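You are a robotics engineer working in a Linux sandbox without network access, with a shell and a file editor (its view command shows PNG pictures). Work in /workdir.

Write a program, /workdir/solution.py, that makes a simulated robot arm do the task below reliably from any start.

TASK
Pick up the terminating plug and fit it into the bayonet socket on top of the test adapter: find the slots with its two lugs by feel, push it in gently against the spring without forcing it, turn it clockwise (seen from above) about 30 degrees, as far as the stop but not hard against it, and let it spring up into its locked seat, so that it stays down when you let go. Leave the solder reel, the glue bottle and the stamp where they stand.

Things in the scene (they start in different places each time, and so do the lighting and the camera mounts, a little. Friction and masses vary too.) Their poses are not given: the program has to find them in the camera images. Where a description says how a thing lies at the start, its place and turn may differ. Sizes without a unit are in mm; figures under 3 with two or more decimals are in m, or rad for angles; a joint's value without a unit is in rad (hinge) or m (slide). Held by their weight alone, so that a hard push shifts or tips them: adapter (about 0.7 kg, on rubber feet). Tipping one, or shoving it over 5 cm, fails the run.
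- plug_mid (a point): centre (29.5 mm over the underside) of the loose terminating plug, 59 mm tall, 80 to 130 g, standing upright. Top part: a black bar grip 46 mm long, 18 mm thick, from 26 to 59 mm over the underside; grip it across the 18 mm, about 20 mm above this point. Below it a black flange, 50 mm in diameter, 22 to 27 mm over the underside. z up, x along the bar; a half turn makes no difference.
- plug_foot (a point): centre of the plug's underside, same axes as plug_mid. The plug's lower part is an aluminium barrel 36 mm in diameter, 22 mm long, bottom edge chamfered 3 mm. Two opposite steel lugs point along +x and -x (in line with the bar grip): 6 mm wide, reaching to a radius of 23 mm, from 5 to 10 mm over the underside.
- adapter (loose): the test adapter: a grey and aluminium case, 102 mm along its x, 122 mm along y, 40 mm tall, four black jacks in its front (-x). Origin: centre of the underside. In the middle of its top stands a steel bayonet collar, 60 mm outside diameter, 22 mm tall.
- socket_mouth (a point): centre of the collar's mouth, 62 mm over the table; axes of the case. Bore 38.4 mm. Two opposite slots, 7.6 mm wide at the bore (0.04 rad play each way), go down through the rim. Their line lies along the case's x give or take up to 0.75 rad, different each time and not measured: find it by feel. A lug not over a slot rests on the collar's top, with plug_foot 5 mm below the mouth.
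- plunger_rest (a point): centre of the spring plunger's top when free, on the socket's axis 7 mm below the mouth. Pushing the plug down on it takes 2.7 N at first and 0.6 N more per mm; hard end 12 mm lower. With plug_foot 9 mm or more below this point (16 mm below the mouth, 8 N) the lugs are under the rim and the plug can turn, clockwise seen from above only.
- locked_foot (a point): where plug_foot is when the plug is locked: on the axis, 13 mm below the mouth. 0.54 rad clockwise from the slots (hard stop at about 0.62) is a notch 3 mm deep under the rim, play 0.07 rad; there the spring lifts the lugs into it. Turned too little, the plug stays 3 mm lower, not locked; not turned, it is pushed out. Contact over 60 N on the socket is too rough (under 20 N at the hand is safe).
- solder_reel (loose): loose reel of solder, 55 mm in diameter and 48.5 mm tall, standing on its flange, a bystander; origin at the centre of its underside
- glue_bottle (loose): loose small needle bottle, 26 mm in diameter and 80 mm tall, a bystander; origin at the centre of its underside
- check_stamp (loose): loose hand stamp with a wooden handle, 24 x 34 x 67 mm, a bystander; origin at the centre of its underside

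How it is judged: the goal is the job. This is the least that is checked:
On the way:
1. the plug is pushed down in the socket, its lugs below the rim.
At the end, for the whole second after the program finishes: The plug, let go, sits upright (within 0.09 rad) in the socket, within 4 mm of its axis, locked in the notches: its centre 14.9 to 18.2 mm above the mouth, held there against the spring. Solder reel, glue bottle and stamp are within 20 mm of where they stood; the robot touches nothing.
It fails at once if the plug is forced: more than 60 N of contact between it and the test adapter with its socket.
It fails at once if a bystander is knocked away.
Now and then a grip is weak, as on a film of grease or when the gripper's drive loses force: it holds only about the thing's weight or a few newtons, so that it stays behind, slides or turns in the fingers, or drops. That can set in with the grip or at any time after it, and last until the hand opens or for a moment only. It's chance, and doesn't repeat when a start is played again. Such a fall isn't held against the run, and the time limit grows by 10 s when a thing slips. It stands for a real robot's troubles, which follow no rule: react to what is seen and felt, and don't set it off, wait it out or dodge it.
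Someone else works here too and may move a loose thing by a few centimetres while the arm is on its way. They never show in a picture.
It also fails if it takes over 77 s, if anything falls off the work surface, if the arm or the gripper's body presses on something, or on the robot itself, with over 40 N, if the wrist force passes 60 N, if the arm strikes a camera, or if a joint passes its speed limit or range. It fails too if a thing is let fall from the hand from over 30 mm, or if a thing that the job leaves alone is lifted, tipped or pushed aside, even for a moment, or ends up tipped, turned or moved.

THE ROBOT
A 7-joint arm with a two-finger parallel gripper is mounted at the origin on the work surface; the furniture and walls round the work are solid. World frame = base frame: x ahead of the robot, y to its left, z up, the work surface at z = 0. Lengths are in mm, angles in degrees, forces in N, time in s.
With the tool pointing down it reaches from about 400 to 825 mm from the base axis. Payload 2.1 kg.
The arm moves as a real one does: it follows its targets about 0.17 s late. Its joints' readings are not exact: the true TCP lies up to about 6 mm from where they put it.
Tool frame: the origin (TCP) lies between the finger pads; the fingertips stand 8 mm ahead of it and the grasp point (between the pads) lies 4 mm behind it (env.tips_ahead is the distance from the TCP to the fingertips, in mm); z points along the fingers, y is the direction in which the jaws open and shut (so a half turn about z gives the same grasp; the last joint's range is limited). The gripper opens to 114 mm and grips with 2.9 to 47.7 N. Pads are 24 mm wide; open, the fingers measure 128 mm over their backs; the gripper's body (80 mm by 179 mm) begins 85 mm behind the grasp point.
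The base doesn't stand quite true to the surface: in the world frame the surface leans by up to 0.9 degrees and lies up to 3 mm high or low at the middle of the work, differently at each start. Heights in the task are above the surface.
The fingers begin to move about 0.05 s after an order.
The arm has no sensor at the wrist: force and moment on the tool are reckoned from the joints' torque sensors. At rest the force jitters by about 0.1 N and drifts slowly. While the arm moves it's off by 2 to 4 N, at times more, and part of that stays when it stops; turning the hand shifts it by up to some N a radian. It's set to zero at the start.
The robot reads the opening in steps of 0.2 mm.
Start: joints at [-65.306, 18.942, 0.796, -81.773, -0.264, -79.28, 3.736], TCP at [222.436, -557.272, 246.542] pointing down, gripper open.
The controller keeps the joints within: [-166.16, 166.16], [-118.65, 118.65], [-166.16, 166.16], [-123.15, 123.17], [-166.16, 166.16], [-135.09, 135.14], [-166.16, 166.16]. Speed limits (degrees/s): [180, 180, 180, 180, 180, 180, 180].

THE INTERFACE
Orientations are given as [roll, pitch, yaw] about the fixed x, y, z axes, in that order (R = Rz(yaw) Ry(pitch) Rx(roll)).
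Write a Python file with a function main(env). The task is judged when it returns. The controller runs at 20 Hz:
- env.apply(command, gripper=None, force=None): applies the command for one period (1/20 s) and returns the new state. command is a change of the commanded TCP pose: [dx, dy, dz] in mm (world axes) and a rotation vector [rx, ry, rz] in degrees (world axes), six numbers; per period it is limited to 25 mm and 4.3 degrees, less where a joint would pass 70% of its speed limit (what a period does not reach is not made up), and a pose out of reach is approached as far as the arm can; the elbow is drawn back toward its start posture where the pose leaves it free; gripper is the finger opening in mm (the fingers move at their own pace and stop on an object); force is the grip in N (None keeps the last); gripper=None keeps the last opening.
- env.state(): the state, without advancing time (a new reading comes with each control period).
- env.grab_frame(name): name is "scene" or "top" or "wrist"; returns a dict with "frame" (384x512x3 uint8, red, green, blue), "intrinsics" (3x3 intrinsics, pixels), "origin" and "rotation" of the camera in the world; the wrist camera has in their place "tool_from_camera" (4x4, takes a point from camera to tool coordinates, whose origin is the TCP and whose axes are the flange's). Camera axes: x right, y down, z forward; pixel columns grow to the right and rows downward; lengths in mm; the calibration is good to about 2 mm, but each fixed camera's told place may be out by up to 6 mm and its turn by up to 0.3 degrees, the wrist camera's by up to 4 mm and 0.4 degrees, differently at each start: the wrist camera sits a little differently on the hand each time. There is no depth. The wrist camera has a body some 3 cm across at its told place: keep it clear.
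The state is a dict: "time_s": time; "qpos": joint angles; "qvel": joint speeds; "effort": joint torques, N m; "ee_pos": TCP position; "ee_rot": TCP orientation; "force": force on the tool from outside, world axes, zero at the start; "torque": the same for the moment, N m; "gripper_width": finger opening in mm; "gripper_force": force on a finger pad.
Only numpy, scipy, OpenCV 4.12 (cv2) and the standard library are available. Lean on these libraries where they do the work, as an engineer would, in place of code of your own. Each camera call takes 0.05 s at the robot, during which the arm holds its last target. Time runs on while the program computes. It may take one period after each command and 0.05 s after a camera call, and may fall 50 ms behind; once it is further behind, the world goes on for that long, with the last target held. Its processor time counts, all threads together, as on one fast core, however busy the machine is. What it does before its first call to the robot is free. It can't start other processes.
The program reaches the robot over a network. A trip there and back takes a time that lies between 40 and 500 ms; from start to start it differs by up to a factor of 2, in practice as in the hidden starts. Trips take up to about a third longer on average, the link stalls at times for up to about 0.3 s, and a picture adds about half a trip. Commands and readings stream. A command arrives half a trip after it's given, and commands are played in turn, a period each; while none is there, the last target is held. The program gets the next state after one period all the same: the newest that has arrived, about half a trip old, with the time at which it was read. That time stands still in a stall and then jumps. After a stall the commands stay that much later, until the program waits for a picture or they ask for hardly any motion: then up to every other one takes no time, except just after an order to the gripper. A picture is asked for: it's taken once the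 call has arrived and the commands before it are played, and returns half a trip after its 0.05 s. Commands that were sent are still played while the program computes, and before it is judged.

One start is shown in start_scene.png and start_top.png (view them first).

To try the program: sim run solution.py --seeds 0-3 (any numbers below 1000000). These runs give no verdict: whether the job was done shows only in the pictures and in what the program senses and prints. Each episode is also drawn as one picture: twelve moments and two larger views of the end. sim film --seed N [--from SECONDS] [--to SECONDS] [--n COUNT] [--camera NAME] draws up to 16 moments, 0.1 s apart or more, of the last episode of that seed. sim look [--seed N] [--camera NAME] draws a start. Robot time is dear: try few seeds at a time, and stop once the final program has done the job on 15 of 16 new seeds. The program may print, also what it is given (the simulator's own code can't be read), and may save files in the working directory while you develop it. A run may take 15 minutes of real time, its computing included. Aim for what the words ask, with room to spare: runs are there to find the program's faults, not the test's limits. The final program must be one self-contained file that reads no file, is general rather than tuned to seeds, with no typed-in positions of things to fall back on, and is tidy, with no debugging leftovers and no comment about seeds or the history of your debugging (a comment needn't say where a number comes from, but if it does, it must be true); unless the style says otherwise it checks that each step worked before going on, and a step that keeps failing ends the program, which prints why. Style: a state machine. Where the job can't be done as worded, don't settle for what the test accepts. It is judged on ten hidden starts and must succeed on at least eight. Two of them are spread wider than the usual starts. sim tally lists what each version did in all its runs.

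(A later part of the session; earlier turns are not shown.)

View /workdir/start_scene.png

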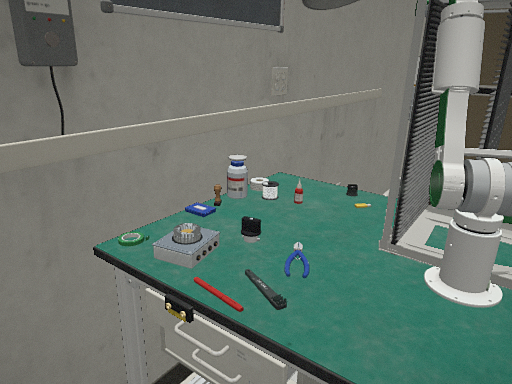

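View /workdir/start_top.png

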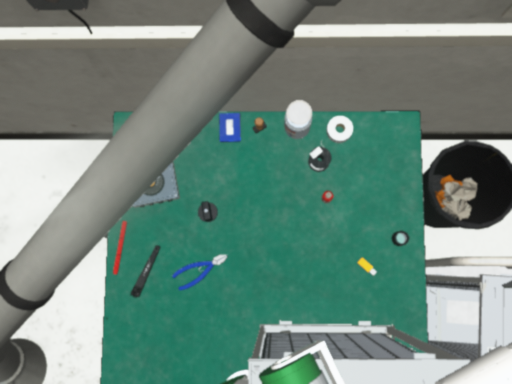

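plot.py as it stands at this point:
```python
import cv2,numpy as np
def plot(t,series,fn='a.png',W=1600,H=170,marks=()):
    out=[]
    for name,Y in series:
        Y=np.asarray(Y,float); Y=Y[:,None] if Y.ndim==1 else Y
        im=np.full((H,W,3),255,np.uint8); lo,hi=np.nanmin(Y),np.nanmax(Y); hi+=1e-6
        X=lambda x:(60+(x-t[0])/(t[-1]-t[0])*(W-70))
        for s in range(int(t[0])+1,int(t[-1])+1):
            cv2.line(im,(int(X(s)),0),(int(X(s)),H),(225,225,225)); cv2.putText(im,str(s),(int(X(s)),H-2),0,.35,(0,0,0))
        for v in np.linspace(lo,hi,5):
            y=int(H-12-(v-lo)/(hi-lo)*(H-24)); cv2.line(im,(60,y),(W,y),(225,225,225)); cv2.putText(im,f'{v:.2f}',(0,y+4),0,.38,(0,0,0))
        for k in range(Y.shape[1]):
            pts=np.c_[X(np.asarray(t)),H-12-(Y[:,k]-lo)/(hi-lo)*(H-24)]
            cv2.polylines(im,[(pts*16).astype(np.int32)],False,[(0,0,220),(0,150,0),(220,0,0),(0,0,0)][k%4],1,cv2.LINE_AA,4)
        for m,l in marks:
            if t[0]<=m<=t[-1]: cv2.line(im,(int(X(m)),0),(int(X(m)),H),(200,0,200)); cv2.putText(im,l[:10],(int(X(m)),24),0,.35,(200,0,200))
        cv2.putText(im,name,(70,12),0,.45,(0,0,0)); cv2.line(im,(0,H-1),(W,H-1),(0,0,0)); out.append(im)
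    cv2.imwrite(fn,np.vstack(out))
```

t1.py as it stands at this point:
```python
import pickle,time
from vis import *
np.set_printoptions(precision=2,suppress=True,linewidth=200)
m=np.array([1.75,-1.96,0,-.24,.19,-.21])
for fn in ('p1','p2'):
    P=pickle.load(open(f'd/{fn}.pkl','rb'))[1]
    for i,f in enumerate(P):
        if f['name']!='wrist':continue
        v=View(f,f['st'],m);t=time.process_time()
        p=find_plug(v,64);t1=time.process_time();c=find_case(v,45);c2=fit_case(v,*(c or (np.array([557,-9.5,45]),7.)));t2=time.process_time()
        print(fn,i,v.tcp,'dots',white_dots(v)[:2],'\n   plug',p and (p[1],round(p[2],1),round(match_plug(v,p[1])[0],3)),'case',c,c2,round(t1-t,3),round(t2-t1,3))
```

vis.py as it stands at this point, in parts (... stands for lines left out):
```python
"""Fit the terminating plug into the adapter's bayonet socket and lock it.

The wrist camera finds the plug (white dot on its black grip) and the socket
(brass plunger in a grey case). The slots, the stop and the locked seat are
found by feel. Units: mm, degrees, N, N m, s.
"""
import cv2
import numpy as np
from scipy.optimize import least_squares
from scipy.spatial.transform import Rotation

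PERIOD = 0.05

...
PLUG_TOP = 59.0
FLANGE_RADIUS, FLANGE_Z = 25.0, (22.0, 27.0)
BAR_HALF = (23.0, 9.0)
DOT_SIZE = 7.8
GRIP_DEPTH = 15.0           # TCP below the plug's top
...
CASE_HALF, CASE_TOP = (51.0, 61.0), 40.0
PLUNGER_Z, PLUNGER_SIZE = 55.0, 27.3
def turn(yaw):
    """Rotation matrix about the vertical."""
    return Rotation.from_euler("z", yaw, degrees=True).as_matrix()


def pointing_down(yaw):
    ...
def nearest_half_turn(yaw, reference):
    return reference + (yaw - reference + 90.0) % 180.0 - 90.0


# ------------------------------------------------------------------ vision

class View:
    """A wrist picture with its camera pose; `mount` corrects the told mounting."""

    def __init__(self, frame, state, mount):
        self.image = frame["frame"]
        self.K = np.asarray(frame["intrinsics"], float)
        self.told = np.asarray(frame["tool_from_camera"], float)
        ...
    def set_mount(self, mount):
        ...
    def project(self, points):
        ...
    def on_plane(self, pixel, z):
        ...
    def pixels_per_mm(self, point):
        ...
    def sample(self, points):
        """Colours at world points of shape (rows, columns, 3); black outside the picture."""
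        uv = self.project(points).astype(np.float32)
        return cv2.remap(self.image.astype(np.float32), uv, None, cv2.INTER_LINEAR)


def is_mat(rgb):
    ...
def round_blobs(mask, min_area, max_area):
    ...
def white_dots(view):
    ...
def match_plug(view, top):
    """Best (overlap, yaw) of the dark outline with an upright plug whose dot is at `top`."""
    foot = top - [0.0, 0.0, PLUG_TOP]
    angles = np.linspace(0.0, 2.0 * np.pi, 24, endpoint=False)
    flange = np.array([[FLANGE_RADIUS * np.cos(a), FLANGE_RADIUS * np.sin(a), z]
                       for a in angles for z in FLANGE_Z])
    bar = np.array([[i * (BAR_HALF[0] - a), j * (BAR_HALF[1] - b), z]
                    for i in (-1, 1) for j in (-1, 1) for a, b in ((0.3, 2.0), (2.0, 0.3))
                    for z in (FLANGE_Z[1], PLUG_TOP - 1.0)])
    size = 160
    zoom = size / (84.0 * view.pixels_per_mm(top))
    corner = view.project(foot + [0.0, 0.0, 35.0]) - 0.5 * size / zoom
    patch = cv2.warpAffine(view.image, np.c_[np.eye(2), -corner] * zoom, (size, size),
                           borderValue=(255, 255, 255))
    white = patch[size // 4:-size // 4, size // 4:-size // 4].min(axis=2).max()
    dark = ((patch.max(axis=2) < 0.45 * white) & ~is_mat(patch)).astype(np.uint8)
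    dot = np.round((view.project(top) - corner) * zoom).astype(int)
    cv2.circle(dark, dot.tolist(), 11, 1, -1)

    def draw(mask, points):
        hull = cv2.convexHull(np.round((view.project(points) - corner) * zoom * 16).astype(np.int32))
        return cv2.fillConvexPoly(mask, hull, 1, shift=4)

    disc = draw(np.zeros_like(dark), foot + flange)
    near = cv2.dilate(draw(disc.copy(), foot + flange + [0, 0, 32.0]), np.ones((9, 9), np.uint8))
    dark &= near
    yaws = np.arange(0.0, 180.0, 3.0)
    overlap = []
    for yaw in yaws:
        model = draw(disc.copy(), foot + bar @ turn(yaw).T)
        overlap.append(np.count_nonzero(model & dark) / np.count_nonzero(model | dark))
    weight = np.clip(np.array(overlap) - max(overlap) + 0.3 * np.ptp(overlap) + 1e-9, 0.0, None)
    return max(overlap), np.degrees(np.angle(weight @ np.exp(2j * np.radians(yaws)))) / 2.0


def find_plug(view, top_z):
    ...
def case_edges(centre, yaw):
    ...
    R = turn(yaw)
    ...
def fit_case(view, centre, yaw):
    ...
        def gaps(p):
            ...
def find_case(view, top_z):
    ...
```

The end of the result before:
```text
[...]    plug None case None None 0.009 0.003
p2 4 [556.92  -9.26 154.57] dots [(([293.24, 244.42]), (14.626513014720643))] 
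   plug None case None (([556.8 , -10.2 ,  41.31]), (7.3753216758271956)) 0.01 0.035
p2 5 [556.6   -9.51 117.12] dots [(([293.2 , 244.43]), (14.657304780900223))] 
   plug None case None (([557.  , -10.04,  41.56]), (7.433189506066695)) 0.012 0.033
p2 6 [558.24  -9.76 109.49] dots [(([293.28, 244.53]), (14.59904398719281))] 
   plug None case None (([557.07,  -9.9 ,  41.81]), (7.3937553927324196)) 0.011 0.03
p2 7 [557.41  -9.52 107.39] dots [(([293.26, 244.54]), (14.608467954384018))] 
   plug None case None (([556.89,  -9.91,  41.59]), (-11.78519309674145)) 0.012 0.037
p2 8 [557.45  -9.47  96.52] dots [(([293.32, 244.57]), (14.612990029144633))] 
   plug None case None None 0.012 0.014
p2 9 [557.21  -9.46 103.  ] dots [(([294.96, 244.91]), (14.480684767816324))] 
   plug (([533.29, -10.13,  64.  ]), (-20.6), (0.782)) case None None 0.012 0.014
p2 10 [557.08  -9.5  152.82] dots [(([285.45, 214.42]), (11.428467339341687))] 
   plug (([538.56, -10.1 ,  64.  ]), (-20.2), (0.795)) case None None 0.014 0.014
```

```bash
cd /workdir; cat > solution.py <<'E'
"""Fit the terminating plug into the adapter's bayonet socket and lock it.

The wrist camera finds the plug (white dot on its black grip) and the socket
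(brass plunger in a grey case) and watches the plug for slip in the fingers.
The slots, the stop and the locked seat are found by feel.
Units: mm, degrees, N, N m, s. Yaw is positive anticlockwise seen from above.
"""
from collections import Counter

import cv2
import numpy as np
from scipy.optimize import least_squares
from scipy.spatial.transform import Rotation

PERIOD = 0.05
UP = np.array([0.0, 0.0, 1.0])

# Plug; heights over its underside.
PLUG_TOP = 59.0
FLANGE_RADIUS, FLANGE_Z = 25.0, (22.0, 27.0)
BAR_HALF = (23.0, 9.0)
DOT_SIZE = 7.8

# Adapter; heights over the table.
CASE_HALF, CASE_TOP = (51.0, 61.0), 40.0
PLUNGER_Z, PLUNGER_SIZE = 55.0, 27.3
MOUTH_Z = 62.0
RIM_BELOW_MOUTH = 5.0       # the foot, while the lugs rest on the rim

# Depths of the plug below where its lugs rest on the rim.
LOCKED_DEPTH, TURN_DEPTH, END_DEPTH = 8.0, 12.7, 14.0
SLOT_RANGE = 43.0 + 5.0     # either side of the case's x, with a margin
STOP_ANGLE = 35.5           # from the slots to the hard stop
NOTCH_FROM_STOP = 4.5

# Handling.
GRIP_DEPTH = 13.0           # TCP below the plug's top
GRIP_FORCE = 45.0
OPENING = 42.0
CARRY_HEIGHT = 88.0         # the foot over the table: clears the bystanders
PRESS_FORCE, MAX_PUSH = 6.5, 13.5
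BLOCK_TORQUE = 0.11         # below what turns the adapter on its feet
SLIP_LIMIT = 1.2

# TCP positions from which the wrist camera overlooks the space in front of the robot.
SURVEY_POSES = ((540.0, 50.0, 340.0), (450.0, 170.0, 340.0), (470.0, -120.0, 340.0))


class Failure(Exception):
    """The job cannot go on."""


def turn(yaw):
    """Rotation matrix about the vertical."""
    c, s = np.cos(np.radians(yaw)), np.sin(np.radians(yaw))
    return np.array([[c, -s, 0.0], [s, c, 0.0], [0.0, 0.0, 1.0]])


def pitch(angle):
    """Rotation matrix about the jaws' axis, in the tool frame."""
    return Rotation.from_euler("y", angle, degrees=True).as_matrix()


def pointing_down(yaw):
    return turn(yaw) @ np.diag([1.0, -1.0, -1.0])


def rotation_between(a, b):
    """World rotation vector that takes orientation a to b."""
    return Rotation.from_matrix(b @ a.T).as_rotvec(degrees=True)


def rotated(R, vector):
    return Rotation.from_rotvec(vector, degrees=True).as_matrix() @ R


def azimuth(point):
    return np.degrees(np.arctan2(point[1], point[0]))


def nearest_half_turn(yaw, reference):
    return reference + (yaw - reference + 90.0) % 180.0 - 90.0


def level_distance(a, b):
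    return float(np.hypot(*(a - b)[:2]))


# ---------------------------------------------------------------------- vision

class View:
    """A wrist picture with its camera pose; `mount` corrects the told mounting."""

    def __init__(self, frame, state, mount):
        self.image = frame["frame"]
        self.K = np.asarray(frame["intrinsics"], float)
        self.told = np.asarray(frame["tool_from_camera"], float)
        self.tcp = np.asarray(state["ee_pos"], float)
        self.tool = Rotation.from_euler("xyz", state["ee_rot"], degrees=True).as_matrix()
        self.set_mount(mount)

    def set_mount(self, mount):
        """`mount` is a shift along the tool's x and y and a rotation vector."""
        tilt = cv2.Rodrigues(np.radians(mount[2:]))[0]
        self.R = self.tool @ tilt @ self.told[:3, :3]
        self.origin = self.tcp + self.tool @ (self.told[:3, 3] + [mount[0], mount[1], 0.0])

    def project(self, points):
        p = (np.asarray(points) - self.origin) @ self.R @ self.K.T
        return p[..., :2] / p[..., 2:]

    def depth(self, point):
        return (point - self.origin) @ self.R[:, 2]

    def at_depth(self, pixel, depth):
        return self.origin + depth * self.R @ np.linalg.solve(self.K, [pixel[0], pixel[1], 1.0])

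    def on_plane(self, pixel, z):
        ray = self.at_depth(pixel, 1.0) - self.origin
        return self.origin + ray * (z - self.origin[2]) / ray[2]

    def pixels_per_mm(self, point):
        return self.K[0, 0] / self.depth(point)

    def sample(self, points):
        """Colours at world points of shape (rows, columns, 3); black outside the picture."""
        uv = self.project(points).astype(np.float32)
        return cv2.remap(self.image, uv, None, cv2.INTER_LINEAR).astype(np.float32)


def is_mat(rgb):
    rgb = np.asarray(rgb, np.float32)
    return rgb[..., 1] - rgb[..., 0] > 0.16 * (rgb[..., 1] + rgb[..., 0]) + 5.0


def round_blobs(mask, min_area, max_area):
    """Yield (centre, diameter) of the roughly round blobs of a mask."""
    contours, _ = cv2.findContours(mask.astype(np.uint8), cv2.RETR_LIST, cv2.CHAIN_APPROX_NONE)
    for contour in contours:
        m = cv2.moments(contour)
        if not min_area < m["m00"] < max_area:
            continue
        radius = cv2.minEnclosingCircle(contour)[1]
        if m["m00"] > 0.55 * np.pi * radius ** 2:
            yield (np.array([m["m10"], m["m01"]]) / m["m00"],
                   2.0 * np.sqrt(m["m00"] / np.pi) + 1.0)


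def white_dots(view):
    """Sub-pixel (centre, width) of every small white disc on a dark ground."""
    grey = view.image.min(axis=2).astype(np.float32)
    dots = []
    for centre, size in round_blobs(grey > 135.0, 5, 400):
        half = int(0.5 * size + 3.5)
        u, v = np.round(centre).astype(int)
        if not (half <= u < grey.shape[1] - half and half <= v < grey.shape[0] - half):
            continue
        window = np.s_[v - half:v + half + 1, u - half:u + half + 1]
        rows, cols = np.mgrid[window]
        beyond = np.hypot(cols - centre[0], rows - centre[1]) - 0.5 * size
        ring = grey[window][(beyond > 1.2) & (beyond < 2.6)]
        dark, light = np.median(ring), np.median(grey[window][beyond < -1.0])
        if np.percentile(ring, 85) > 0.6 * light:
            continue
        cover = np.clip((grey[window] - dark) / (light - dark) * 1.2 - 0.1, 0, 1) * (beyond < 1.8)
        m = cv2.moments(cover)
        dots.append((np.array([m["m10"], m["m01"]]) / m["m00"] + [u - half, v - half],
                     4.0 * np.sqrt(m["mu20"] / m["m00"])))
    return dots


def match_plug(view, top):
    """Best (overlap, yaw) of the dark outline with an upright plug whose dot is at `top`."""
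    foot = top - PLUG_TOP * UP
    angles = np.linspace(0.0, 2.0 * np.pi, 24, endpoint=False)
    flange = np.array([[FLANGE_RADIUS * np.cos(a), FLANGE_RADIUS * np.sin(a), z]
                       for a in angles for z in FLANGE_Z])
    bar = np.array([[i * (BAR_HALF[0] - a), j * (BAR_HALF[1] - b), z]
                    for i in (-1, 1) for j in (-1, 1) for a, b in ((0.3, 2.0), (2.0, 0.3))
                    for z in (FLANGE_Z[1], PLUG_TOP - 1.0)])
    size = 160
    zoom = size / (84.0 * view.pixels_per_mm(top))
    corner = view.project(foot + 35.0 * UP) - 0.5 * size / zoom
    patch = cv2.warpAffine(view.image, np.c_[np.eye(2), -corner] * zoom, (size, size),
                           borderValue=(255, 255, 255))
    dark = ((patch.max(axis=2) < 110) & ~is_mat(patch)).astype(np.uint8)
    cv2.circle(dark, np.round((view.project(top) - corner) * zoom).astype(int).tolist(), 11, 1, -1)

    def draw(mask, points):
        outline = np.round((view.project(points) - corner) * zoom * 16).astype(np.int32)
        return cv2.fillConvexPoly(mask, cv2.convexHull(outline), 1, shift=4)

    disc = draw(np.zeros_like(dark), foot + flange)
    dark &= cv2.dilate(draw(disc.copy(), foot + flange + 32.0 * UP), np.ones((9, 9), np.uint8))
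    yaws = np.arange(0.0, 180.0, 3.0)
    models = (draw(disc.copy(), foot + bar @ turn(yaw).T) for yaw in yaws)
    overlap = np.array([np.count_nonzero(m & dark) / np.count_nonzero(m | dark) for m in models])
    weight = np.clip(overlap - overlap.max() + 0.3 * np.ptp(overlap) + 1e-9, 0.0, None)
    return overlap.max(), np.degrees(np.angle(weight @ np.exp(2j * np.radians(yaws)))) / 2.0


def find_plug(view, heights, near=None):
    """(dot pixel, dot position, yaw) of an upright plug with its top at one of `heights`."""
    best, found = 0.7, None
    for pixel, size in white_dots(view):
        for z in heights:
            top = view.on_plane(pixel, z)
            if near is not None and level_distance(top, near) > 80.0:
                continue
            if 0.75 < size / view.pixels_per_mm(top) / DOT_SIZE < 1.4:
                overlap, yaw = match_plug(view, top)
                if overlap > best:
                    best, found = overlap, (pixel, top, yaw)
    return found


def flange_tilt(view, top):
    """Tilt of the held plug about the jaws' axis, from its flange's near edge; None if unclear."""
    tilts = np.arange(-30.0, 30.1, 0.5)
    angles = np.radians([-42, -35, -28, -21, -14, 14, 21, 28, 35, 42])
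    poses = view.tool @ Rotation.from_euler("y", tilts[:, None], degrees=True).as_matrix()

    def brightness(radius):
        arc = np.c_[radius * np.cos(angles), radius * np.sin(angles),
                    np.full(len(angles), PLUG_TOP - FLANGE_Z[0])]
        return np.clip(view.sample(top + arc @ poses.transpose(0, 2, 1)).max(axis=2), 60.0, 130.0)

    inside = np.maximum(brightness(FLANGE_RADIUS - 0.8), brightness(FLANGE_RADIUS - 3.0))
    contrast = (brightness(FLANGE_RADIUS + 0.8) - inside).mean(axis=1)
    if contrast.max() < 15.0:
        return None
    weight = np.clip(contrast - 0.6 * contrast.max(), 0.0, None)
    return float(weight @ tilts / weight.sum())


def case_edges(centre, yaw):
    """Points along the edges of the case's top, and their outward normals."""
    normals = np.repeat([[1.0, 0, 0], [-1.0, 0, 0], [0, 1.0, 0], [0, -1.0, 0]], 16, axis=0)
    along = np.cross(UP, normals) * np.tile(np.linspace(-0.85, 0.85, 16), 4)[:, None]
    R = turn(yaw)
    return centre + ((normals + along) * [*CASE_HALF, 0.0]) @ R.T, normals @ R.T


def search_case(view, near, reach):
    """Coarse (score, centre, yaw) of the case's top within `reach` of a point on its level."""
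    cell, half = 2.0, 44
    span = half + int(reach / cell)
    xs, ys = np.meshgrid(*[np.arange(-span, span + 1) * cell] * 2)
    mat = is_mat(view.sample(near + np.dstack([xs, ys, 0.0 * xs]))).astype(np.float32)
    best = (-np.inf, near, 0.0)
    for yaw in np.arange(-90.0, 90.0, 3.0):
        points, normals = case_edges(np.zeros(3), yaw)
        template = np.zeros((2 * half + 1,) * 2, np.float32)
        for offset, weight in ((2.5, 0.5), (5.0, 0.5), (-2.5, -1.0), (-5.0, -1.0)):
            cells = np.round((points + offset * normals) / cell).astype(int) + half
            template[cells[:, 1], cells[:, 0]] = weight / len(points)
        _, score, _, place = cv2.minMaxLoc(cv2.matchTemplate(mat, template, cv2.TM_CCORR))
        if score > best[0]:
            best = (score, near + np.r_[(np.array(place) + half - span) * cell, 0.0], yaw)
    return best


def fit_case(view, centre, yaw):
    """Refine (centre, yaw) of the case's top on its edges; None if they are not there."""
    pose = np.r_[centre, yaw]
    for reach in (8.0, 4.0):
        points, normals = case_edges(pose[:3], pose[3])
        steps = np.linspace(-reach, reach, 33)
        rgb = view.sample(points[:, None] + steps[:, None] * normals[:, None])
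        mat, red = is_mat(rgb), rgb[..., 0]
        inner, outer = red[:, :4].mean(1), red[:, -4:].mean(1)
        wall_hidden = ((view.origin - points) * normals).sum(1) < 4.0
        good = wall_hidden & mat[:, -4:].all(1) & ~mat[:, :4].any(1) & (inner > 1.8 * outer)
        if np.count_nonzero(good.reshape(4, -1).sum(1) >= 3) < 3:
            return None
        share = np.clip((red[good] - outer[good, None]) / (inner - outer)[good, None], 0.0, 1.0)
        edge = np.trapezoid(share, steps, axis=1) - reach
        rays = points[good] + edge[:, None] * normals[good] - view.origin

        def gaps(p):
            model, outward = case_edges(p[:3], p[3])
            seen = view.origin + rays * ((p[2] - view.origin[2]) / rays[:, 2:])
            return ((seen - model[good]) * outward[good]).sum(1)

        pose = least_squares(lambda p: np.r_[gaps(p), 0.03 * (p[2] - centre[2])], pose,
                             loss="soft_l1", f_scale=0.3, max_nfev=12).x
    return (pose[:3], pose[3]) if np.median(np.abs(gaps(pose))) < 0.6 else None


def find_case(view):
    """Coarse (centre, yaw) of the case's top, from the brass plunger in its middle, or None."""
    brass = cv2.inRange(cv2.cvtColor(view.image, cv2.COLOR_RGB2HSV), (12, 80, 110), (36, 255, 255))
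    best, found = 0.35, None
    for pixel, size in round_blobs(brass, 60, 4000):
        plunger = view.on_plane(pixel, PLUNGER_Z)
        if 0.7 < size / view.pixels_per_mm(plunger) / PLUNGER_SIZE < 1.3:
            score, centre, yaw = search_case(view, plunger - (PLUNGER_Z - CASE_TOP) * UP, 4.0)
            if score > best:
                best, found = score, (centre, yaw)
    return found


class Sightings:
    """Pictures of the plug's dot, adjusted together with the camera's mounting.

    Each place where the plug has stood is a track with a point of its own.
    """

    def __init__(self):
        self.mount = np.zeros(5)
        self.points, self.guesses, self.seen = [], [], []

    def new_track(self, guess):
        self.points.append(guess)
        self.guesses.append(guess)

    def views_of_track(self):
        return sum(track == len(self.points) - 1 for track, _, _ in self.seen)

    def add(self, view, pixel):
        """Add a picture to the newest track; returns that track's point."""
        self.seen.append((len(self.points) - 1, view, pixel))

        def residuals(x):
            points = x[5:].reshape(-1, 3)
            errors = [x[:2] / 2.3, x[2:5] / 0.25, ((points - self.guesses) / 15.0).ravel()]
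            for track, picture, dot in self.seen:
                picture.set_mount(x[:5])
                errors.append((picture.project(points[track]) - dot) / 0.3)
            return np.concatenate(errors)

        x = least_squares(residuals, np.r_[self.mount, np.ravel(self.points)], method="lm").x
        self.mount, self.points = x[:5], list(x[5:].reshape(-1, 3))
        view.set_mount(self.mount)
        return self.points[-1]


# ---------------------------------------------------------------------- motion

class Arm:
    """Keeps the commanded pose and a short history of the readings."""

    def __init__(self, env):
        self.env = env
        self.history = []       # rows: time, x, y, z, yaw, force z, torque z
        self.stale = 0          # periods since the last new reading
        self.zero = 0.0
        self.stops = 0
        self.read(env.state())
        self.p, self.R = self.position.copy(), self.orientation.copy()

    def read(self, state):
        self.state = state
        self.position = np.asarray(state["ee_pos"], float)
        self.orientation = Rotation.from_euler("xyz", state["ee_rot"], degrees=True).as_matrix()
        self.yaw = float(state["ee_rot"][2])
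        if self.history and state["time_s"] <= self.history[-1][0]:
            self.stale += 1
        else:
            self.stale = 0
            self.history.append([state["time_s"], *self.position, self.yaw,
                                 state["force"][2], state["torque"][2]])

    def past(self, oldest, newest=0.0):
        """Readings between two ages; at least the last one before `newest`."""
        rows = np.array(self.history[-40:])
        rows = rows[rows[:, 0] <= max(rows[-1, 0] - newest, rows[0, 0])]
        return rows[rows[:, 0] >= min(self.history[-1][0] - oldest, rows[-1, 0])]

    def push(self, span=0.08):
        """Upward force on the hand since the last tare."""
        return self.past(span)[:, 5].mean() - self.zero

    def tare(self):
        self.zero = self.past(0.3)[:, 5].mean()

    def torque_rise(self):
        """How much the torque against a clockwise turn has just risen."""
        return self.past(0.08)[:, 6].mean() - np.median(self.past(0.8, 0.3)[:, 6])

    def step(self, p=None, R=None, gripper=None, force=None):
        p = self.p if p is None else np.array(p, float)
        R = self.R if R is None else R
        command = np.r_[p - self.p, rotation_between(self.R, R)]
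        self.p, self.R = p, R
        self.read(self.env.apply(command, gripper, force))

    def wait(self, seconds):
        for _ in range(round(seconds / PERIOD)):
            self.step()

    def move(self, p, R, speed=250.0, arc=False, abort=None):
        """Smooth move, straight or in an arc round the base; False if `abort` cut it short."""
        p0, R0, p = self.p, self.R, np.asarray(p, float)
        swing = azimuth(p) - azimuth(p0) if arc else 0.0
        goal, vector = turn(-swing) @ p, rotation_between(R0, R)
        distance = np.linalg.norm(p - p0)
        seconds = max(distance / speed, np.linalg.norm(vector) / 50.0, 0.07 * np.sqrt(distance))
        count = max(int(np.ceil(seconds / PERIOD)), 3)
        for i in range(1, count + 1):
            s = (i / count) ** 2 * (3.0 - 2.0 * i / count)
            self.step(turn(s * swing) @ (p0 + s * (goal - p0)), rotated(R0, s * vector))
            if abort is not None and abort():
                return False
        return True

    def settle(self, limit=1.5):
        self.wait(0.2)
        for _ in range(round(limit / PERIOD)):
            self.step()
            rows = self.past(0.17)
            arrived = np.linalg.norm(self.position - self.p) < (4.0 if self.stops else 15.0)
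            if arrived and len(rows) > 2 and (np.ptp(rows[:, 1:5], axis=0) < 0.35).all():
                return

    def settle_free(self):
        """Settle out of contact, and learn how the readings lie to the commands."""
        self.settle()
        self.stops += 1
        share = 1.0 / min(self.stops, 6)
        self.p = self.p + share * (self.position - self.p)
        self.R = rotated(self.R, share * rotation_between(self.R, self.orientation))

    def set_fingers(self, opening):
        """Open or close the fingers and wait until they stand."""
        self.step(gripper=opening, force=GRIP_FORCE)
        for _ in range(40):
            self.step()
            if abs(self.state["gripper_width"] - opening) < 1.5:
                return
            if opening == 0.0 and self.state["gripper_force"] > 1.0:
                self.wait(0.2)
                return


class Grip:
    """Where the plug sits in the hand: its dot in the tool frame and its tilt."""

    def __init__(self, view, pixel, size, top_z):
        top = view.on_plane(pixel, top_z)
        self.size_by_depth = size * view.depth(top)
        self.tilt_bias = flange_tilt(view, top) or 0.0
        self.pixel = pixel
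        self.dot = self.first_dot = view.tool.T @ (top - view.tcp)
        self.tilt = 0.0
        self.slip = 0.0

    def locate(self, view):
        """(pixel, world position) of the dot near the fingers, or None."""
        for pixel, size in white_dots(view):
            top = view.at_depth(pixel, self.size_by_depth / size)
            if np.linalg.norm(top - view.tcp - view.tool @ self.first_dot) < 25.0:
                return pixel, top
        return None

    def update(self, view):
        """Follow the plug in a new picture; False if it has left the hand."""
        found = self.locate(view)
        if found is None:
            return False
        pixel, top = found
        if np.linalg.norm(pixel - self.pixel) > 0.6 or self.slip:
            self.dot = view.tool.T @ (top - view.tcp)
            tilt = flange_tilt(view, top)
            self.tilt = self.tilt if tilt is None else tilt - self.tilt_bias
            self.slip = max(np.linalg.norm(self.dot - self.first_dot), 0.6 * abs(self.tilt))
        return True

    def foot(self):
        return self.dot + pitch(self.tilt) @ (PLUG_TOP * UP)

    def tool_pose(self, foot, yaw):
        """The hand's pose that holds the plug upright with its foot at `foot`."""
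        R = pointing_down(yaw) @ pitch(-self.tilt)
        return foot - R @ self.foot(), R


# --------------------------------------------------------------- state machine

class Job:
    """Each state is a method that returns the next state, or None when the job is done."""

    MAX_VISITS = 5

    def __init__(self, env):
        self.env = env
        self.arm = Arm(env)
        self.sightings = Sightings()
        self.plug = self.plug_yaw = None    # the dot and bar of the standing plug
        self.case = self.case_yaw = None    # centre and yaw of the case's top
        self.grip = None
        self.rim = None                     # TCP height with the lugs on the rim
        self.slot_yaw = None                # hand yaw with the lugs in the slots
        self.turned = False                 # the lugs have been turned under the rim
        self.reason = ""

    def run(self):
        visits = Counter()
        state = self.survey
        while state is not None:
            visits[state.__name__] += 1
            if visits[state.__name__] > self.MAX_VISITS:
                raise Failure(f"step '{state.__name__}' keeps failing: {self.reason}")
            print(f"{self.arm.state['time_s']:5.1f} s  {state.__name__}")
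            state = state()

    def retry(self, state, reason):
        self.reason = reason
        print(f"         {reason}")
        return state

    # Helpers.

    def look(self):
        frame = self.env.grab_frame("wrist")
        self.arm.read(self.env.state())
        return View(frame, self.arm.state, self.sightings.mount)

    def mouth(self):
        return self.case + (MOUTH_Z - CASE_TOP) * UP

    def foot(self):
        return self.arm.position + self.arm.orientation @ self.grip.foot()

    def fingers_empty(self):
        return self.arm.state["gripper_width"] < 14.0

    def plug_held(self, view):
        return not self.fingers_empty() and self.grip.update(view)

    def slip_in_socket(self):
        """The state that deals with a slip in the socket, or None if the grip has held."""
        if not self.plug_held(self.look()):
            return self.retry(self.recover, "the plug has left the hand")
        if self.grip.slip > SLIP_LIMIT:
            return self.retry(self.regrip, f"the plug has slipped by {self.grip.slip:.1f} mm")
        return None

    def close_on_plug(self, top_z):
        """Close the fingers and note the grip; False if the bar is not between them."""
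        self.arm.set_fingers(0.0)
        view = self.look()
        if abs(self.arm.state["gripper_width"] - 2.0 * BAR_HALF[1]) > 2.0:
            return False
        for pixel, size in white_dots(view):
            if level_distance(view.on_plane(pixel, top_z), view.tcp) < 10.0:
                self.grip = Grip(view, pixel, size, top_z)
                return True
        return False

    def feed(self, rise=0.0, spin=0.0):
        """One period in the socket at the given rates, turning about the plug's own axis.

        Motion waits while the readings stall or the hand lags behind its commands.
        """
        arm = self.arm
        if arm.stale > 1:
            rise = spin = 0.0
        if np.sign(spin) * rotation_between(arm.orientation, arm.R)[2] > 0.8 + 0.25 * abs(spin):
            spin = 0.0
        R = turn(spin * PERIOD) @ arm.R
        arm.step(arm.p + (arm.R - R) @ self.grip.foot() + rise * PERIOD * UP, R)

    def turn_to(self, yaw):
        arm = self.arm
        R = turn(yaw - azimuth(arm.R[:, 0])) @ arm.R
        arm.move(arm.p + (arm.R - R) @ self.grip.foot(), R)
        arm.wait(0.2)

    def unload(self, ceiling):
        """Raise the hand until it no longer presses, but not above `ceiling`."""
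        arm = self.arm
        for _ in range(120):
            if arm.push(0.15) < 1.5 or arm.position[2] > ceiling:
                break
            self.feed(rise=np.clip(1.2 * arm.push(), 2.5, 7.0))
        arm.wait(0.25)

    # States.

    def survey(self):
        """Find the plug, and the adapter if it is not known yet, from high above."""
        arm = self.arm
        arm.step(gripper=114.0)
        heights = [PLUG_TOP] if self.grip is None else [PLUG_TOP, PLUG_TOP + 50.0]
        self.plug = None
        for pose in SURVEY_POSES:
            arm.move(pose, pointing_down(0.0), speed=270.0, arc=True)
            arm.settle_free()
            view = self.look()
            self.case, self.case_yaw = find_case(view) or (self.case, self.case_yaw)
            found = find_plug(view, heights)
            if found:
                _, self.plug, self.plug_yaw = found
            if self.plug is not None and self.case is not None:
                return self.measure_plug
        raise Failure("no upright plug in sight" if self.plug is None else "no adapter in sight")

    def measure_plug(self):
        """Triangulate the dot from several hand poses, which also calibrates the camera."""
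        arm, sightings = self.arm, self.sightings
        yaw = nearest_half_turn(self.plug_yaw, azimuth(self.plug))
        side = 1.0 if yaw < azimuth(self.plug) else -1.0
        swing = 0.0 if len(sightings.seen) >= 3 else 40.0 * side
        sightings.new_track(self.plug)
        for turns, offset in ((2, (-20, 50 * side, 95)), (1, (-20, -50 * side, 95)), (0, (0, 0, 45))):
            hand_yaw = nearest_half_turn(self.plug_yaw, yaw) + turns * swing
            arm.step(gripper=114.0 if turns else 70.0)
            arm.move(self.plug + turn(hand_yaw) @ offset, pointing_down(hand_yaw))
            arm.settle_free()
            view = self.look()
            found = find_plug(view, [self.plug[2]], near=self.plug)
            if found is None:
                return self.retry(self.recover, "the plug is not where it was seen")
            pixel, top, self.plug_yaw = found
            if level_distance(top, self.plug) > (np.inf, 12.0, 4.0)[sightings.views_of_track()]:
                self.plug = top
                return self.retry(self.measure_plug, "the plug has been moved")
            self.plug = sightings.add(view, pixel)
        return self.grasp

    def grasp(self):
        arm = self.arm
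        R = pointing_down(nearest_half_turn(self.plug_yaw, arm.yaw))
        arm.step(gripper=OPENING + 10.0)
        arm.move(self.plug + 16.0 * UP, R, speed=100.0)
        arm.settle()
        view = self.look()
        if not any(level_distance(view.on_plane(pixel, self.plug[2]), self.plug) < 3.0
                   for pixel, _ in white_dots(view)):
            return self.retry(self.recover, "the plug has been moved")
        arm.step(gripper=OPENING)
        arm.tare()
        if not arm.move(self.plug - GRIP_DEPTH * UP, R, speed=35.0, abort=lambda: arm.push() > 7.0):
            return self.retry(self.recover, "the hand met something on the way down")
        arm.settle()
        if not self.close_on_plug(self.plug[2]):
            return self.retry(self.recover, "the fingers did not close on the bar")
        return self.lift

    def lift(self):
        """Raise the plug a little and see that it comes along."""
        arm = self.arm
        start = arm.p
        arm.move(start + 10.0 * UP, arm.R, speed=25.0)
        arm.wait(0.2)
        if not self.plug_held(self.look()):
            return self.retry(self.recover, "the plug stayed behind")
        if self.grip.slip > SLIP_LIMIT:
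            arm.move(start, arm.R, speed=20.0, abort=lambda: arm.push() > 5.0)
            arm.settle()
            arm.set_fingers(OPENING)
            return self.retry(self.grasp, "the plug slid in the fingers")
        return self.carry

    def carry(self):
        arm = self.arm
        height = self.case[2] - CASE_TOP + CARRY_HEIGHT
        above = np.r_[self.foot()[:2], max(height, self.foot()[2])]
        yaw = nearest_half_turn(self.case_yaw, azimuth(self.case)) + SLOT_RANGE
        for foot, hand_yaw in ((above, arm.yaw), (np.r_[self.case[:2], height], yaw)):
            if not arm.move(*self.grip.tool_pose(foot, hand_yaw), speed=180.0,
                            abort=self.fingers_empty):
                return self.retry(self.recover, "the plug has dropped")
        return self.align

    def align(self):
        """Bring the foot just over the mouth, at the start of the slots' range."""
        arm = self.arm
        for _ in range(5):
            arm.settle()
            view = self.look()
            if not self.plug_held(view):
                return self.retry(self.recover, "the plug has dropped")
            fit = fit_case(view, self.case, self.case_yaw)
            fit = fit or fit_case(view, *search_case(view, self.case, 70.0)[1:])
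            if fit is None:
                arm.move(arm.p + arm.R @ [-25.0, 0.0, 0.0] + 12.0 * UP, arm.R)
                continue
            self.case = fit[0]
            self.case_yaw = nearest_half_turn(fit[1], azimuth(self.case))
            foot, yaw = self.mouth() + 5.0 * UP, self.case_yaw + SLOT_RANGE
            error = foot - self.foot()
            if np.hypot(*error[:2]) < 2.0 and abs(error[2]) < 3.0 and abs(yaw - arm.yaw) < 2.0:
                arm.move(*self.grip.tool_pose(foot, yaw))
                arm.tare()
                self.slot_yaw, self.turned = None, False
                return self.touch
            if np.hypot(*error[:2]) > 10.0:
                arm.move(*self.grip.tool_pose(np.r_[foot[:2], self.foot()[2]], yaw), speed=120.0)
            arm.move(*self.grip.tool_pose(foot, yaw), speed=60.0)
        raise Failure("cannot line the plug up with the socket")

    def touch(self):
        """Lower the barrel into the bore until the lugs press lightly on the rim."""
        arm = self.arm
        expected = self.mouth()[2] - RIM_BELOW_MOUTH
        for _ in range(160):
            if arm.push() > PRESS_FORCE - 1.0 or self.foot()[2] < expected - 5.0:
                break
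            self.feed(rise=-7.0 if arm.push() < 2.0 else -2.5)
        arm.wait(0.2)
        remedy = self.slip_in_socket()
        if remedy:
            return remedy
        height = self.foot()[2] - expected
        if height > 4.0:
            return self.retry(self.withdraw, "the barrel has missed the bore")
        if height < -4.0:
            self.rim, self.slot_yaw = None, arm.yaw
            return self.push_in
        return self.search

    def search(self):
        """Turn clockwise under a light press until the lugs drop into the slots."""
        arm = self.arm
        arm.wait(0.3)
        for _ in range(400):
            self.feed(rise=np.clip(0.5 * (arm.push(0.2) - PRESS_FORCE), -2.0, 2.0), spin=-10.0)
            before = np.median(arm.past(0.8, 0.25), axis=0)
            sunk, eased = before[3] - arm.position[2], before[5] - arm.zero - arm.push(0.0)
            dropped = (sunk > 0.5 and eased > 2.5) or sunk > 1.4
            if dropped or arm.torque_rise() > BLOCK_TORQUE:
                self.rim = before[3]
                self.slot_yaw = arm.yaw + (-1.8 if dropped else 2.8)
                self.turn_to(self.slot_yaw)
                return self.slip_in_socket() or self.push_in
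            if arm.yaw < self.case_yaw - SLOT_RANGE - 2.0:
                break
        return self.slip_in_socket() or self.retry(self.withdraw, "felt no slots")

    def push_in(self):
        """Push against the spring until the lugs are under the rim."""
        arm = self.arm
        start = arm.position[2]
        goal = start - END_DEPTH - 2.0 if self.rim is None else self.rim - TURN_DEPTH
        for _ in range(140):
            if arm.position[2] < goal + 0.8 or arm.push() > MAX_PUSH:
                break
            self.feed(rise=-6.0 if arm.p[2] > goal and arm.push() < 10.0 else -2.0)
        bottomed = arm.position[2] >= goal + 0.8
        arm.step(np.r_[arm.p[:2], arm.position[2] if bottomed else goal])
        arm.wait(0.2)
        remedy = self.slip_in_socket()
        if remedy:
            return remedy
        if not self.turned and self.foot()[2] > self.mouth()[2] - RIM_BELOW_MOUTH - 6.0:
            self.slot_yaw = None
            self.unload(start + 2.0)
            self.turn_to(arm.yaw + 4.0)
            return self.retry(self.touch, "the lugs are not in the slots")
        if self.rim is None:
            self.rim = arm.position[2] + END_DEPTH
        return self.turn_home

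    def turn_home(self):
        """Turn clockwise, creep up to the stop, and ease back to the middle of the notch."""
        arm = self.arm
        arm.wait(0.3)
        for _ in range(300):
            angle = self.slot_yaw - azimuth(arm.R[:, 0])
            rate = 6.0 if angle < 5.0 else 12.0 if angle < STOP_ANGLE - 5.0 else 3.0
            self.feed(rise=max(0.0, arm.push(0.2) - MAX_PUSH), spin=-rate)
            if arm.torque_rise() > BLOCK_TORQUE or angle > STOP_ANGLE + 8.0:
                break
        angle = self.slot_yaw - arm.yaw
        at_stop = angle > STOP_ANGLE - 8.0
        self.turned = self.turned or angle > 10.0
        self.turn_to(arm.yaw + (NOTCH_FROM_STOP if at_stop else 2.0))
        remedy = self.slip_in_socket()
        if remedy:
            return remedy
        if not at_stop:
            self.rim = None
            return self.retry(self.push_in, f"the turn was blocked after {angle:.0f} degrees")
        return self.seat

    def seat(self):
        """Let the spring lift the lugs; how far it can tells whether they are in the notches."""
        arm = self.arm
        self.unload(self.rim - LOCKED_DEPTH + 4.0)
        remedy = self.slip_in_socket()
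        if remedy:
            return remedy
        depth = self.rim - arm.position[2]
        if depth < LOCKED_DEPTH - 3.0:
            return self.retry(self.withdraw, "the spring pushed the plug out")
        if depth > LOCKED_DEPTH + 1.6:
            self.rim = None
            return self.retry(self.push_in, "the lugs did not rise into the notches")
        return self.release

    def release(self):
        """Let go, see that the plug stays down, and move clear."""
        arm = self.arm
        held = arm.position + arm.orientation @ self.grip.dot
        arm.set_fingers(OPENING)
        arm.settle()
        found = self.grip.locate(self.look())
        if found is None or found[1][2] - held[2] > 3.5 or level_distance(found[1], held) > 4.0:
            return self.retry(self.recover, "the plug did not stay down")
        arm.move(arm.p + 60.0 * UP, arm.R, speed=100.0)
        arm.settle()
        return None

    def regrip(self):
        """Take the load off, let the socket hold the plug, and grip it afresh."""
        arm = self.arm
        self.unload(arm.position[2] + END_DEPTH)
        arm.set_fingers(OPENING - 10.0)
        arm.settle()
        found = self.grip.locate(self.look())
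        if found is None or level_distance(found[1], self.case) > 9.0:
            return self.retry(self.recover, "the plug does not stand in the socket")
        top = np.r_[self.case[:2], found[1][2]]
        arm.move(top - GRIP_DEPTH * UP, pointing_down(arm.yaw), speed=30.0)
        arm.settle()
        if not self.close_on_plug(top[2]):
            return self.retry(self.recover, "the fingers did not close on the bar")
        self.rim = None
        if self.turned:
            return self.push_in
        self.turn_to(arm.yaw + (3.0 if self.slot_yaw is None else 0.0))
        return self.touch

    def withdraw(self):
        """Lift the plug out of the bore to line it up again."""
        arm = self.arm
        rise = self.mouth()[2] + 12.0 - self.foot()[2]
        if not arm.move(arm.p + rise * UP, arm.R, speed=12.0, abort=lambda: arm.push() < -5.0):
            raise Failure("the plug is stuck in the socket")
        return self.align

    def recover(self):
        """Open the empty hand, rise and start again from the pictures."""
        arm = self.arm
        arm.set_fingers(OPENING)
        arm.move(np.r_[arm.p[:2], max(arm.p[2], 170.0)], arm.R)
        return self.survey


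def main(env):
    try:
        Job(env).run()
        print("The plug is locked in the socket.")
    except Failure as failure:
        print(f"Gave up: {failure}")
E
cat > mkdev.py <<'E'
import sys
src=open('solution.py').read()
src+='''
import pickle,os,time
FAULT=%r
class _Env:
    def __init__(s,env): s.e=env; s.log=[]; s.pics=[]; s.job=None; s.marks=[]; s.f={}
    def state(s): return s.e.state()
    def apply(s,c,g=None,f=None):
        if FAULT and s.marks:
            st,dt,kind=FAULT; m=[t for t,n in s.marks if n==st]; now=s.e.state()['time_s']
            if m and now>=m[0]+dt and 'on' not in s.f:
                s.f['on']=now; print('   INJECT',kind,now)
                if kind=='weak': g,f=0.0,2.9
                if kind=='drop': g=19.5
            elif kind=='drop' and 'on' in s.f and 'off' not in s.f and now>s.f['on']+.4: s.f['off']=1; g=0.0
        st=s.e.apply(c,g,f); a=s.job.arm if s.job else None
        if a: s.log.append((dict(st),a.p.copy(),azimuth(a.R[:,0]),a.zero))
        return st
    def grab_frame(s,n):
        f=s.e.grab_frame(n); s.pics.append(dict(f,st=dict(s.e.state()),mount=s.job.sightings.mount.copy(),state=s.marks[-1][1])); return f
def _wrap(name):
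    fn=getattr(Job,name)
    def w(self):
        self.env.marks.append((self.arm.state['time_s'],name)); r=fn(self); a=self.arm; g=self.grip; info=''
        if name=='survey': info=f'plug {self.plug} {self.plug_yaw:.1f} case {self.case} {self.case_yaw}'
        if name=='measure_plug': info=f'plug {self.plug} {self.plug_yaw:.1f} mount {self.sightings.mount}'
        if name in('grasp','regrip') and g: info=f'dot {g.dot} bias {g.tilt_bias:.1f} D {g.size_by_depth/329.7:.2f}'
        if name=='align': info=f'case {self.case} {self.case_yaw:.1f} slip {g.slip:.1f} tilt {g.tilt:.1f}'
        if name in('touch','search','push_in','turn_home','seat'): info=f'foot-rimexp {self.foot()-self.mouth()+5*UP} F {a.push(.2):.1f} depth {(self.rim or np.nan)-a.position[2]:.1f} yaw-case {a.yaw-self.case_yaw:.1f} slot-yaw {(self.slot_yaw or np.nan)-a.yaw:.1f} slip {g.slip:.1f}'
        if info: print('            #',info)
        return r
    w.__name__=name; setattr(Job,name,w)
for _n in 'survey measure_plug grasp lift carry align touch search push_in turn_home seat release regrip withdraw recover'.split(): _wrap(_n)
def main(env):
    np.set_printoptions(precision=1,suppress=True)
    e=_Env(env); e.job=None; j=Job(e); e.job=j
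    try:
        j.run(); print('LOCKED')
        v=j.look(); print('final case',fit_case(v,j.case,j.case_yaw),'was',j.case,round(j.case_yaw,1))
    except Failure as x: print('Gave up',x)
    finally:
        n=len([f for f in os.listdir('/workdir/d') if f.startswith('r')]); fn=f'r{n:03d}_{os.getpid()%%1000}'
        pickle.dump((e.log,e.pics,e.marks),open(f'/workdir/d/{fn}.pkl','wb')); print('saved',fn)
''' % (eval(sys.argv[1]) if len(sys.argv)>1 else None,)
open('dev.py','w').write(src)
E
cat > v.py <<'E'
import pickle,cv2,numpy as np,sys,glob
from plot import plot
L,P,M=pickle.load(open(glob.glob(f'd/{sys.argv[1]}*')[0],'rb'))
t0=float(sys.argv[2]) if len(sys.argv)>2 else ([m for m,s in M if s=='touch']+[0])[0]-.5
t1=float(sys.argv[3]) if len(sys.argv)>3 else ([m+1.2 for m,s in M if s=='release']+[999])[0]
L=[l for l in L if t0<l[0]['time_s']<t1]
g=lambda k:np.array([l[0][k] for l in L])
t=g('time_s'); c=np.array([l[1] for l in L]);cy=np.array([l[2] for l in L]);z=np.array([l[3] for l in L])
plot(t,[('z',np.c_[c[:,2],g('ee_pos')[:,2]]),('err',np.clip(g('ee_pos')-c,-8,8)),('yawerr',g('ee_rot')[:,2]-cy),('yaw',cy),('Fxy',g('force')[:,:2]-g('force')[0,:2]),('Fz',g('force')[:,2]-z),('Tz',g('torque')[:,2]),('w,f',np.c_[g('gripper_width'),g('gripper_force')])],marks=M,H=140)
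I=[cv2.putText(p['frame'][...,::-1].copy(),f"{p['state']} {p['st']['time_s']:.1f}",(5,375),0,.7,(0,255,255),2) for p in P][-20:];I+=[I[0]*0]*(-len(I)%5)
cv2.imwrite('b.png',cv2.resize(np.vstack([np.hstack(I[i:i+5]) for i in range(0,len(I),5)]),None,fx=.75,fy=.75,interpolation=cv2.INTER_AREA))
E
cat > t1.py <<'E'
import pickle,time
from solution import *
np.set_printoptions(precision=2,suppress=True,linewidth=200)
m=np.array([1.75,-1.96,-.24,.19,-.21])
P=pickle.load(open('d/p1.pkl','rb'))[1]
for i in (2,5,10):
    v=View(P[i],P[i]['st'],m);t=time.process_time();print(find_case(v),find_plug(v,[64]),time.process_time()-t)
P=pickle.load(open('d/p2.pkl','rb'))[1]
v=View(P[2],P[2]['st'],m);g=Grip(v,*white_dots(v)[0],64.);print(vars(g))
for f in P[1:10]:
    v=View(f,f['st'],m);t=time.process_time();print(white_dots(v),g.update(v),g.dot,g.tilt,g.slip,time.process_time()-t)
    t=time.process_time();s=search_case(v,np.array([530,20,42.]),70);print('     ',s,fit_case(v,*s[1:]),time.process_time()-t)
E
python3 t1.py | sed 's/array//g;s/np.float64//g;s/np.float32//g'
```

```text
(([557.88, -10.05,  40.  ]), (6.0)) None 0.09213401399999999
(([555.87, -10.25,  40.  ]), (6.0)) (([ 83.8 , 285.25]), ([468.64, 166.35,  64.  ]), (-23.455047904684857)) 0.09052943700000005
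None (([287.13, 189.02]), ([469.13, 165.67,  64.  ]), (-25.514491483407465)) 0.014541475000000137
{'size_by_depth': (2606.4057230834023), 'tilt_bias': -0.9522337114793753, 'pixel': ([294.39, 247.22]), 'dot': ([ -0.53,   0.55, -13.6 ]), 'first_dot': ([ -0.53,   0.55, -13.6 ]), 'tilt': 0.0, 'slip': 0.0}
[(([291.77, 246.05]), (15.518648700751076))] True [  0.77  -1.   -15.05] -0.27065491978126377 2.483844546565604 0.01509447499999994
      (0.1953125, ([462., -28.,  42.]), (-12.0)) None 0.07255358200000006
[(([294.39, 247.22]), (15.361804728498337))] True [ -0.53   0.55 -13.6 ] 0.0 2.4297662499751974e-12 0.016674432999999933
      (0.203125, ([560.,   6.,  42.]), (12.0)) None 0.07071398300000009
[(([294.36, 247.19]), (15.368958663281513))] True [ -0.48   0.52 -13.67] 0.09395707863616476 0.08891323390259408 0.022616841000000054
      (0.4921875, ([556.,   0.,  42.]), (6.0)) None 0.06787935500000009
[(([293.24, 244.42]), (15.05458122881403))] True [ -0.56   0.37 -10.05] -0.7092344525218637 3.55919284685408 0.018960692000000057
      (0.8125, ([556., -10.,  42.]), (6.0)) (([556.8 , -10.22,  41.21]), (7.388304974897917)) 0.07602372199999996
[(([293.19, 244.42]), (15.073852818802504))] True [ -0.47   0.32 -10.26] -0.5136981519033794 3.3570871458621445 0.017049491000000083
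      (0.859375, ([558., -10.,  42.]), (9.0)) (([557.01, -10.06,  41.51]), (7.500632212988221)) 0.07665232199999994
[(([293.28, 244.53]), (15.04632108579587))] True [-0.66  0.4  -9.97] -0.510759025925555 3.634978545958263 0.016074614000000098
      (0.8671875, ([558., -10.,  42.]), (6.0)) (([557.08,  -9.93,  41.76]), (7.4359035439236445)) 0.07210907200000016
[(([293.26, 244.53]), (15.06665221294061))] True [ -0.56   0.36 -10.19] -0.7545768691720001 3.4170534119854987 0.016429752999999936
      (0.8359375, ([556., -10.,  42.]), (-12.0)) (([556.91,  -9.88,  41.55]), (-11.853693510648062)) 0.07313284200000014
[(([293.32, 244.57]), (15.094832951225676))] True [ -0.45   0.35 -10.5 ] -0.6826347065317588 3.1152491442905115 0.017895944000000163
      (0.859375, ([558., -10.,  42.]), (-12.0)) (([556.91,  -9.96,  41.55]), (-11.87194285969281)) 0.07480229100000013
[(([294.95, 244.91]), (14.96011637917131))] True [-1.26  1.41 -9.1 ] -0.09848249398614817 4.644165125521064 0.01841065499999983
      (0.78125, ([558., -12.,  42.]), (-21.0)) (([555.95,  -9.9 ,  41.3 ]), (-20.095035797985858)) 0.07316053100000008
```

```bash
cd /workdir; python3 mkdev.py; sim run dev.py --seeds 0-1
```

```text
seed 0: ran (39.75 s, 0.08 s of it while the program computed)
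  peaks (forces smoothed over 0.04 s; joint_speed as a share of its limit): {'wrist_N': 11.19, 'joint_speed': 0.52}
  printed:
      0.0 s  survey
                # plug [464.  168.2  59. ] -21.5 case [552.7  -9.8  40. ] 6.0
      4.4 s  measure_plug
                # plug [469.1 165.6  66. ] -24.7 mount [ 2.  -0.6  0.1  0.1 -0.2]
     10.4 s  grasp
                # dot [  0.6   0.7 -13.2] bias -1.7 D 7.84
     13.5 s  lift
     14.2 s  carry
     16.4 s  align
                # case [556.7  -9.9  41.9] 7.5 slip 0.0 tilt 0.0
     18.6 s  touch
                # foot-rimexp [ 0.6 -0.2  3.7] F 8.9 depth nan yaw-case 48.0 slot-yaw nan slip 0.0
     20.3 s  search
                # foot-rimexp [-0.6 -0.7  2.1] F -0.1 depth 1.4 yaw-case 38.9 slot-yaw 0.2 slip 0.0
     22.0 s  push_in
                # foot-rimexp [ 0.   0.  -8.8] F 8.7 depth 12.3 yaw-case 39.1 slot-yaw -0.0 slip 0.0
     25.2 s  turn_home
                # foot-rimexp [  0.   -0.4 -10.1] F 9.4 depth 13.6 yaw-case 4.0 slot-yaw 35.1 slip 0.0
     36.2 s  seat
             the spring pushed the plug out
                # foot-rimexp [-3.5  1.5 -0.3] F -8.3 depth 3.8 yaw-case 5.1 slot-yaw 34.0 slip 0.0
     38.3 s  withdraw
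    Gave up the plug is stuck in the socket
    saved r000_479
seed 1: ran (76.81 s, 0.38 s of it while the program computed)
  peaks (forces smoothed over 0.04 s; joint_speed as a share of its limit): {'wrist_N': 13.9, 'joint_speed': 0.48}
  printed:
      0.0 s  survey
                # plug [440.6 -27.5  59. ] 78.6 case [484.5 165.1  40. ] -3.0
      4.0 s  measure_plug
                # plug [445.4 -30.   62.1] 76.3 mount [ 1.8  1.9 -0.1  0.1 -0.3]
      9.9 s  grasp
                # dot [ -0.3  -0.2 -13.1] bias -1.8 D 7.79
     13.0 s  lift
     13.7 s  carry
     15.5 s  align
                # case [485.3 160.9  38.9] -3.4 slip 0.0 tilt 0.0
     17.7 s  touch
                # foot-rimexp [1.4 0.4 3.8] F 8.5 depth nan yaw-case 48.1 slot-yaw nan slip 0.0
     19.3 s  search
                # foot-rimexp [ 1.3 -0.1  3.7] F 11.4 depth 0.1 yaw-case 47.6 slot-yaw 0.3 slip 0.0
     20.6 s  push_in
             the lugs are not in the slots
                # foot-rimexp [-1.3 -0.1  8.4] F -0.9 depth -4.6 yaw-case 51.1 slot-yaw nan slip 0.0
     23.3 s  touch
                # foot-rimexp [2.  0.2 3.8] F 8.3 depth -0.0 yaw-case 52.0 slot-yaw nan slip 0.0
     24.7 s  search
                # foot-rimexp [1.6 0.7 3.7] F 10.7 depth 0.3 yaw-case 21.5 slot-yaw 0.5 slip 0.0
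     29.7 s  push_in
             the lugs are not in the slots
                # foot-rimexp [-0.1  0.3  6.6] F -0.8 depth -2.6 yaw-case 25.2 slot-yaw nan slip 0.0
     32.4 s  touch
                # foot-rimexp [0.5 0.4 3.8] F 9.9 depth 0.2 yaw-case 26.1 slot-yaw nan slip 0.0
     33.5 s  search
                # foot-rimexp [-0.1 -0.1  2.2] F 0.9 depth 1.5 yaw-case -41.7 slot-yaw -0.1 slip 0.0
     41.2 s  push_in
                # foot-rimexp [ 0.2  0.5 -8.5] F 8.0 depth 12.2 yaw-case -41.9 slot-yaw 0.1 slip 0.0
     44.0 s  turn_home
                # foot-rimexp [ 0.7 -0.5 -9.6] F 9.7 depth 13.3 yaw-case -74.2 slot-yaw 32.4 slip 0.0
     50.2 s  seat
                # foot-rimexp [-5.2  0.8 -1.4] F -8.3 depth 5.1 yaw-case -73.3 slot-yaw 31.6 slip 0.0
     52.2 s  release
             the plug did not stay down
     53.6 s  recover
     54.3 s  survey
                # plug [484.  163.4 109. ] -78.7 case [485.3 160.9  38.9] -3.395754649891586
     56.5 s  measure_plug
                # plug [485.1 162.2 108.3] -77.1 mount [ 2.   1.4 -0.2  0.1 -0.3]
     62.9 s  grasp
                # dot [ -0.4  -0.  -13.1] bias -0.1 D 7.86
     65.9 s  lift
     66.6 s  carry
     68.2 s  align
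    Gave up cannot line the plug up with the socket
    saved r001_482
seed 0 drawn, picture: /workdir/pics/film_5_0.png
seed 1 drawn, picture: /workdir/pics/film_5_1.png
2 run
```

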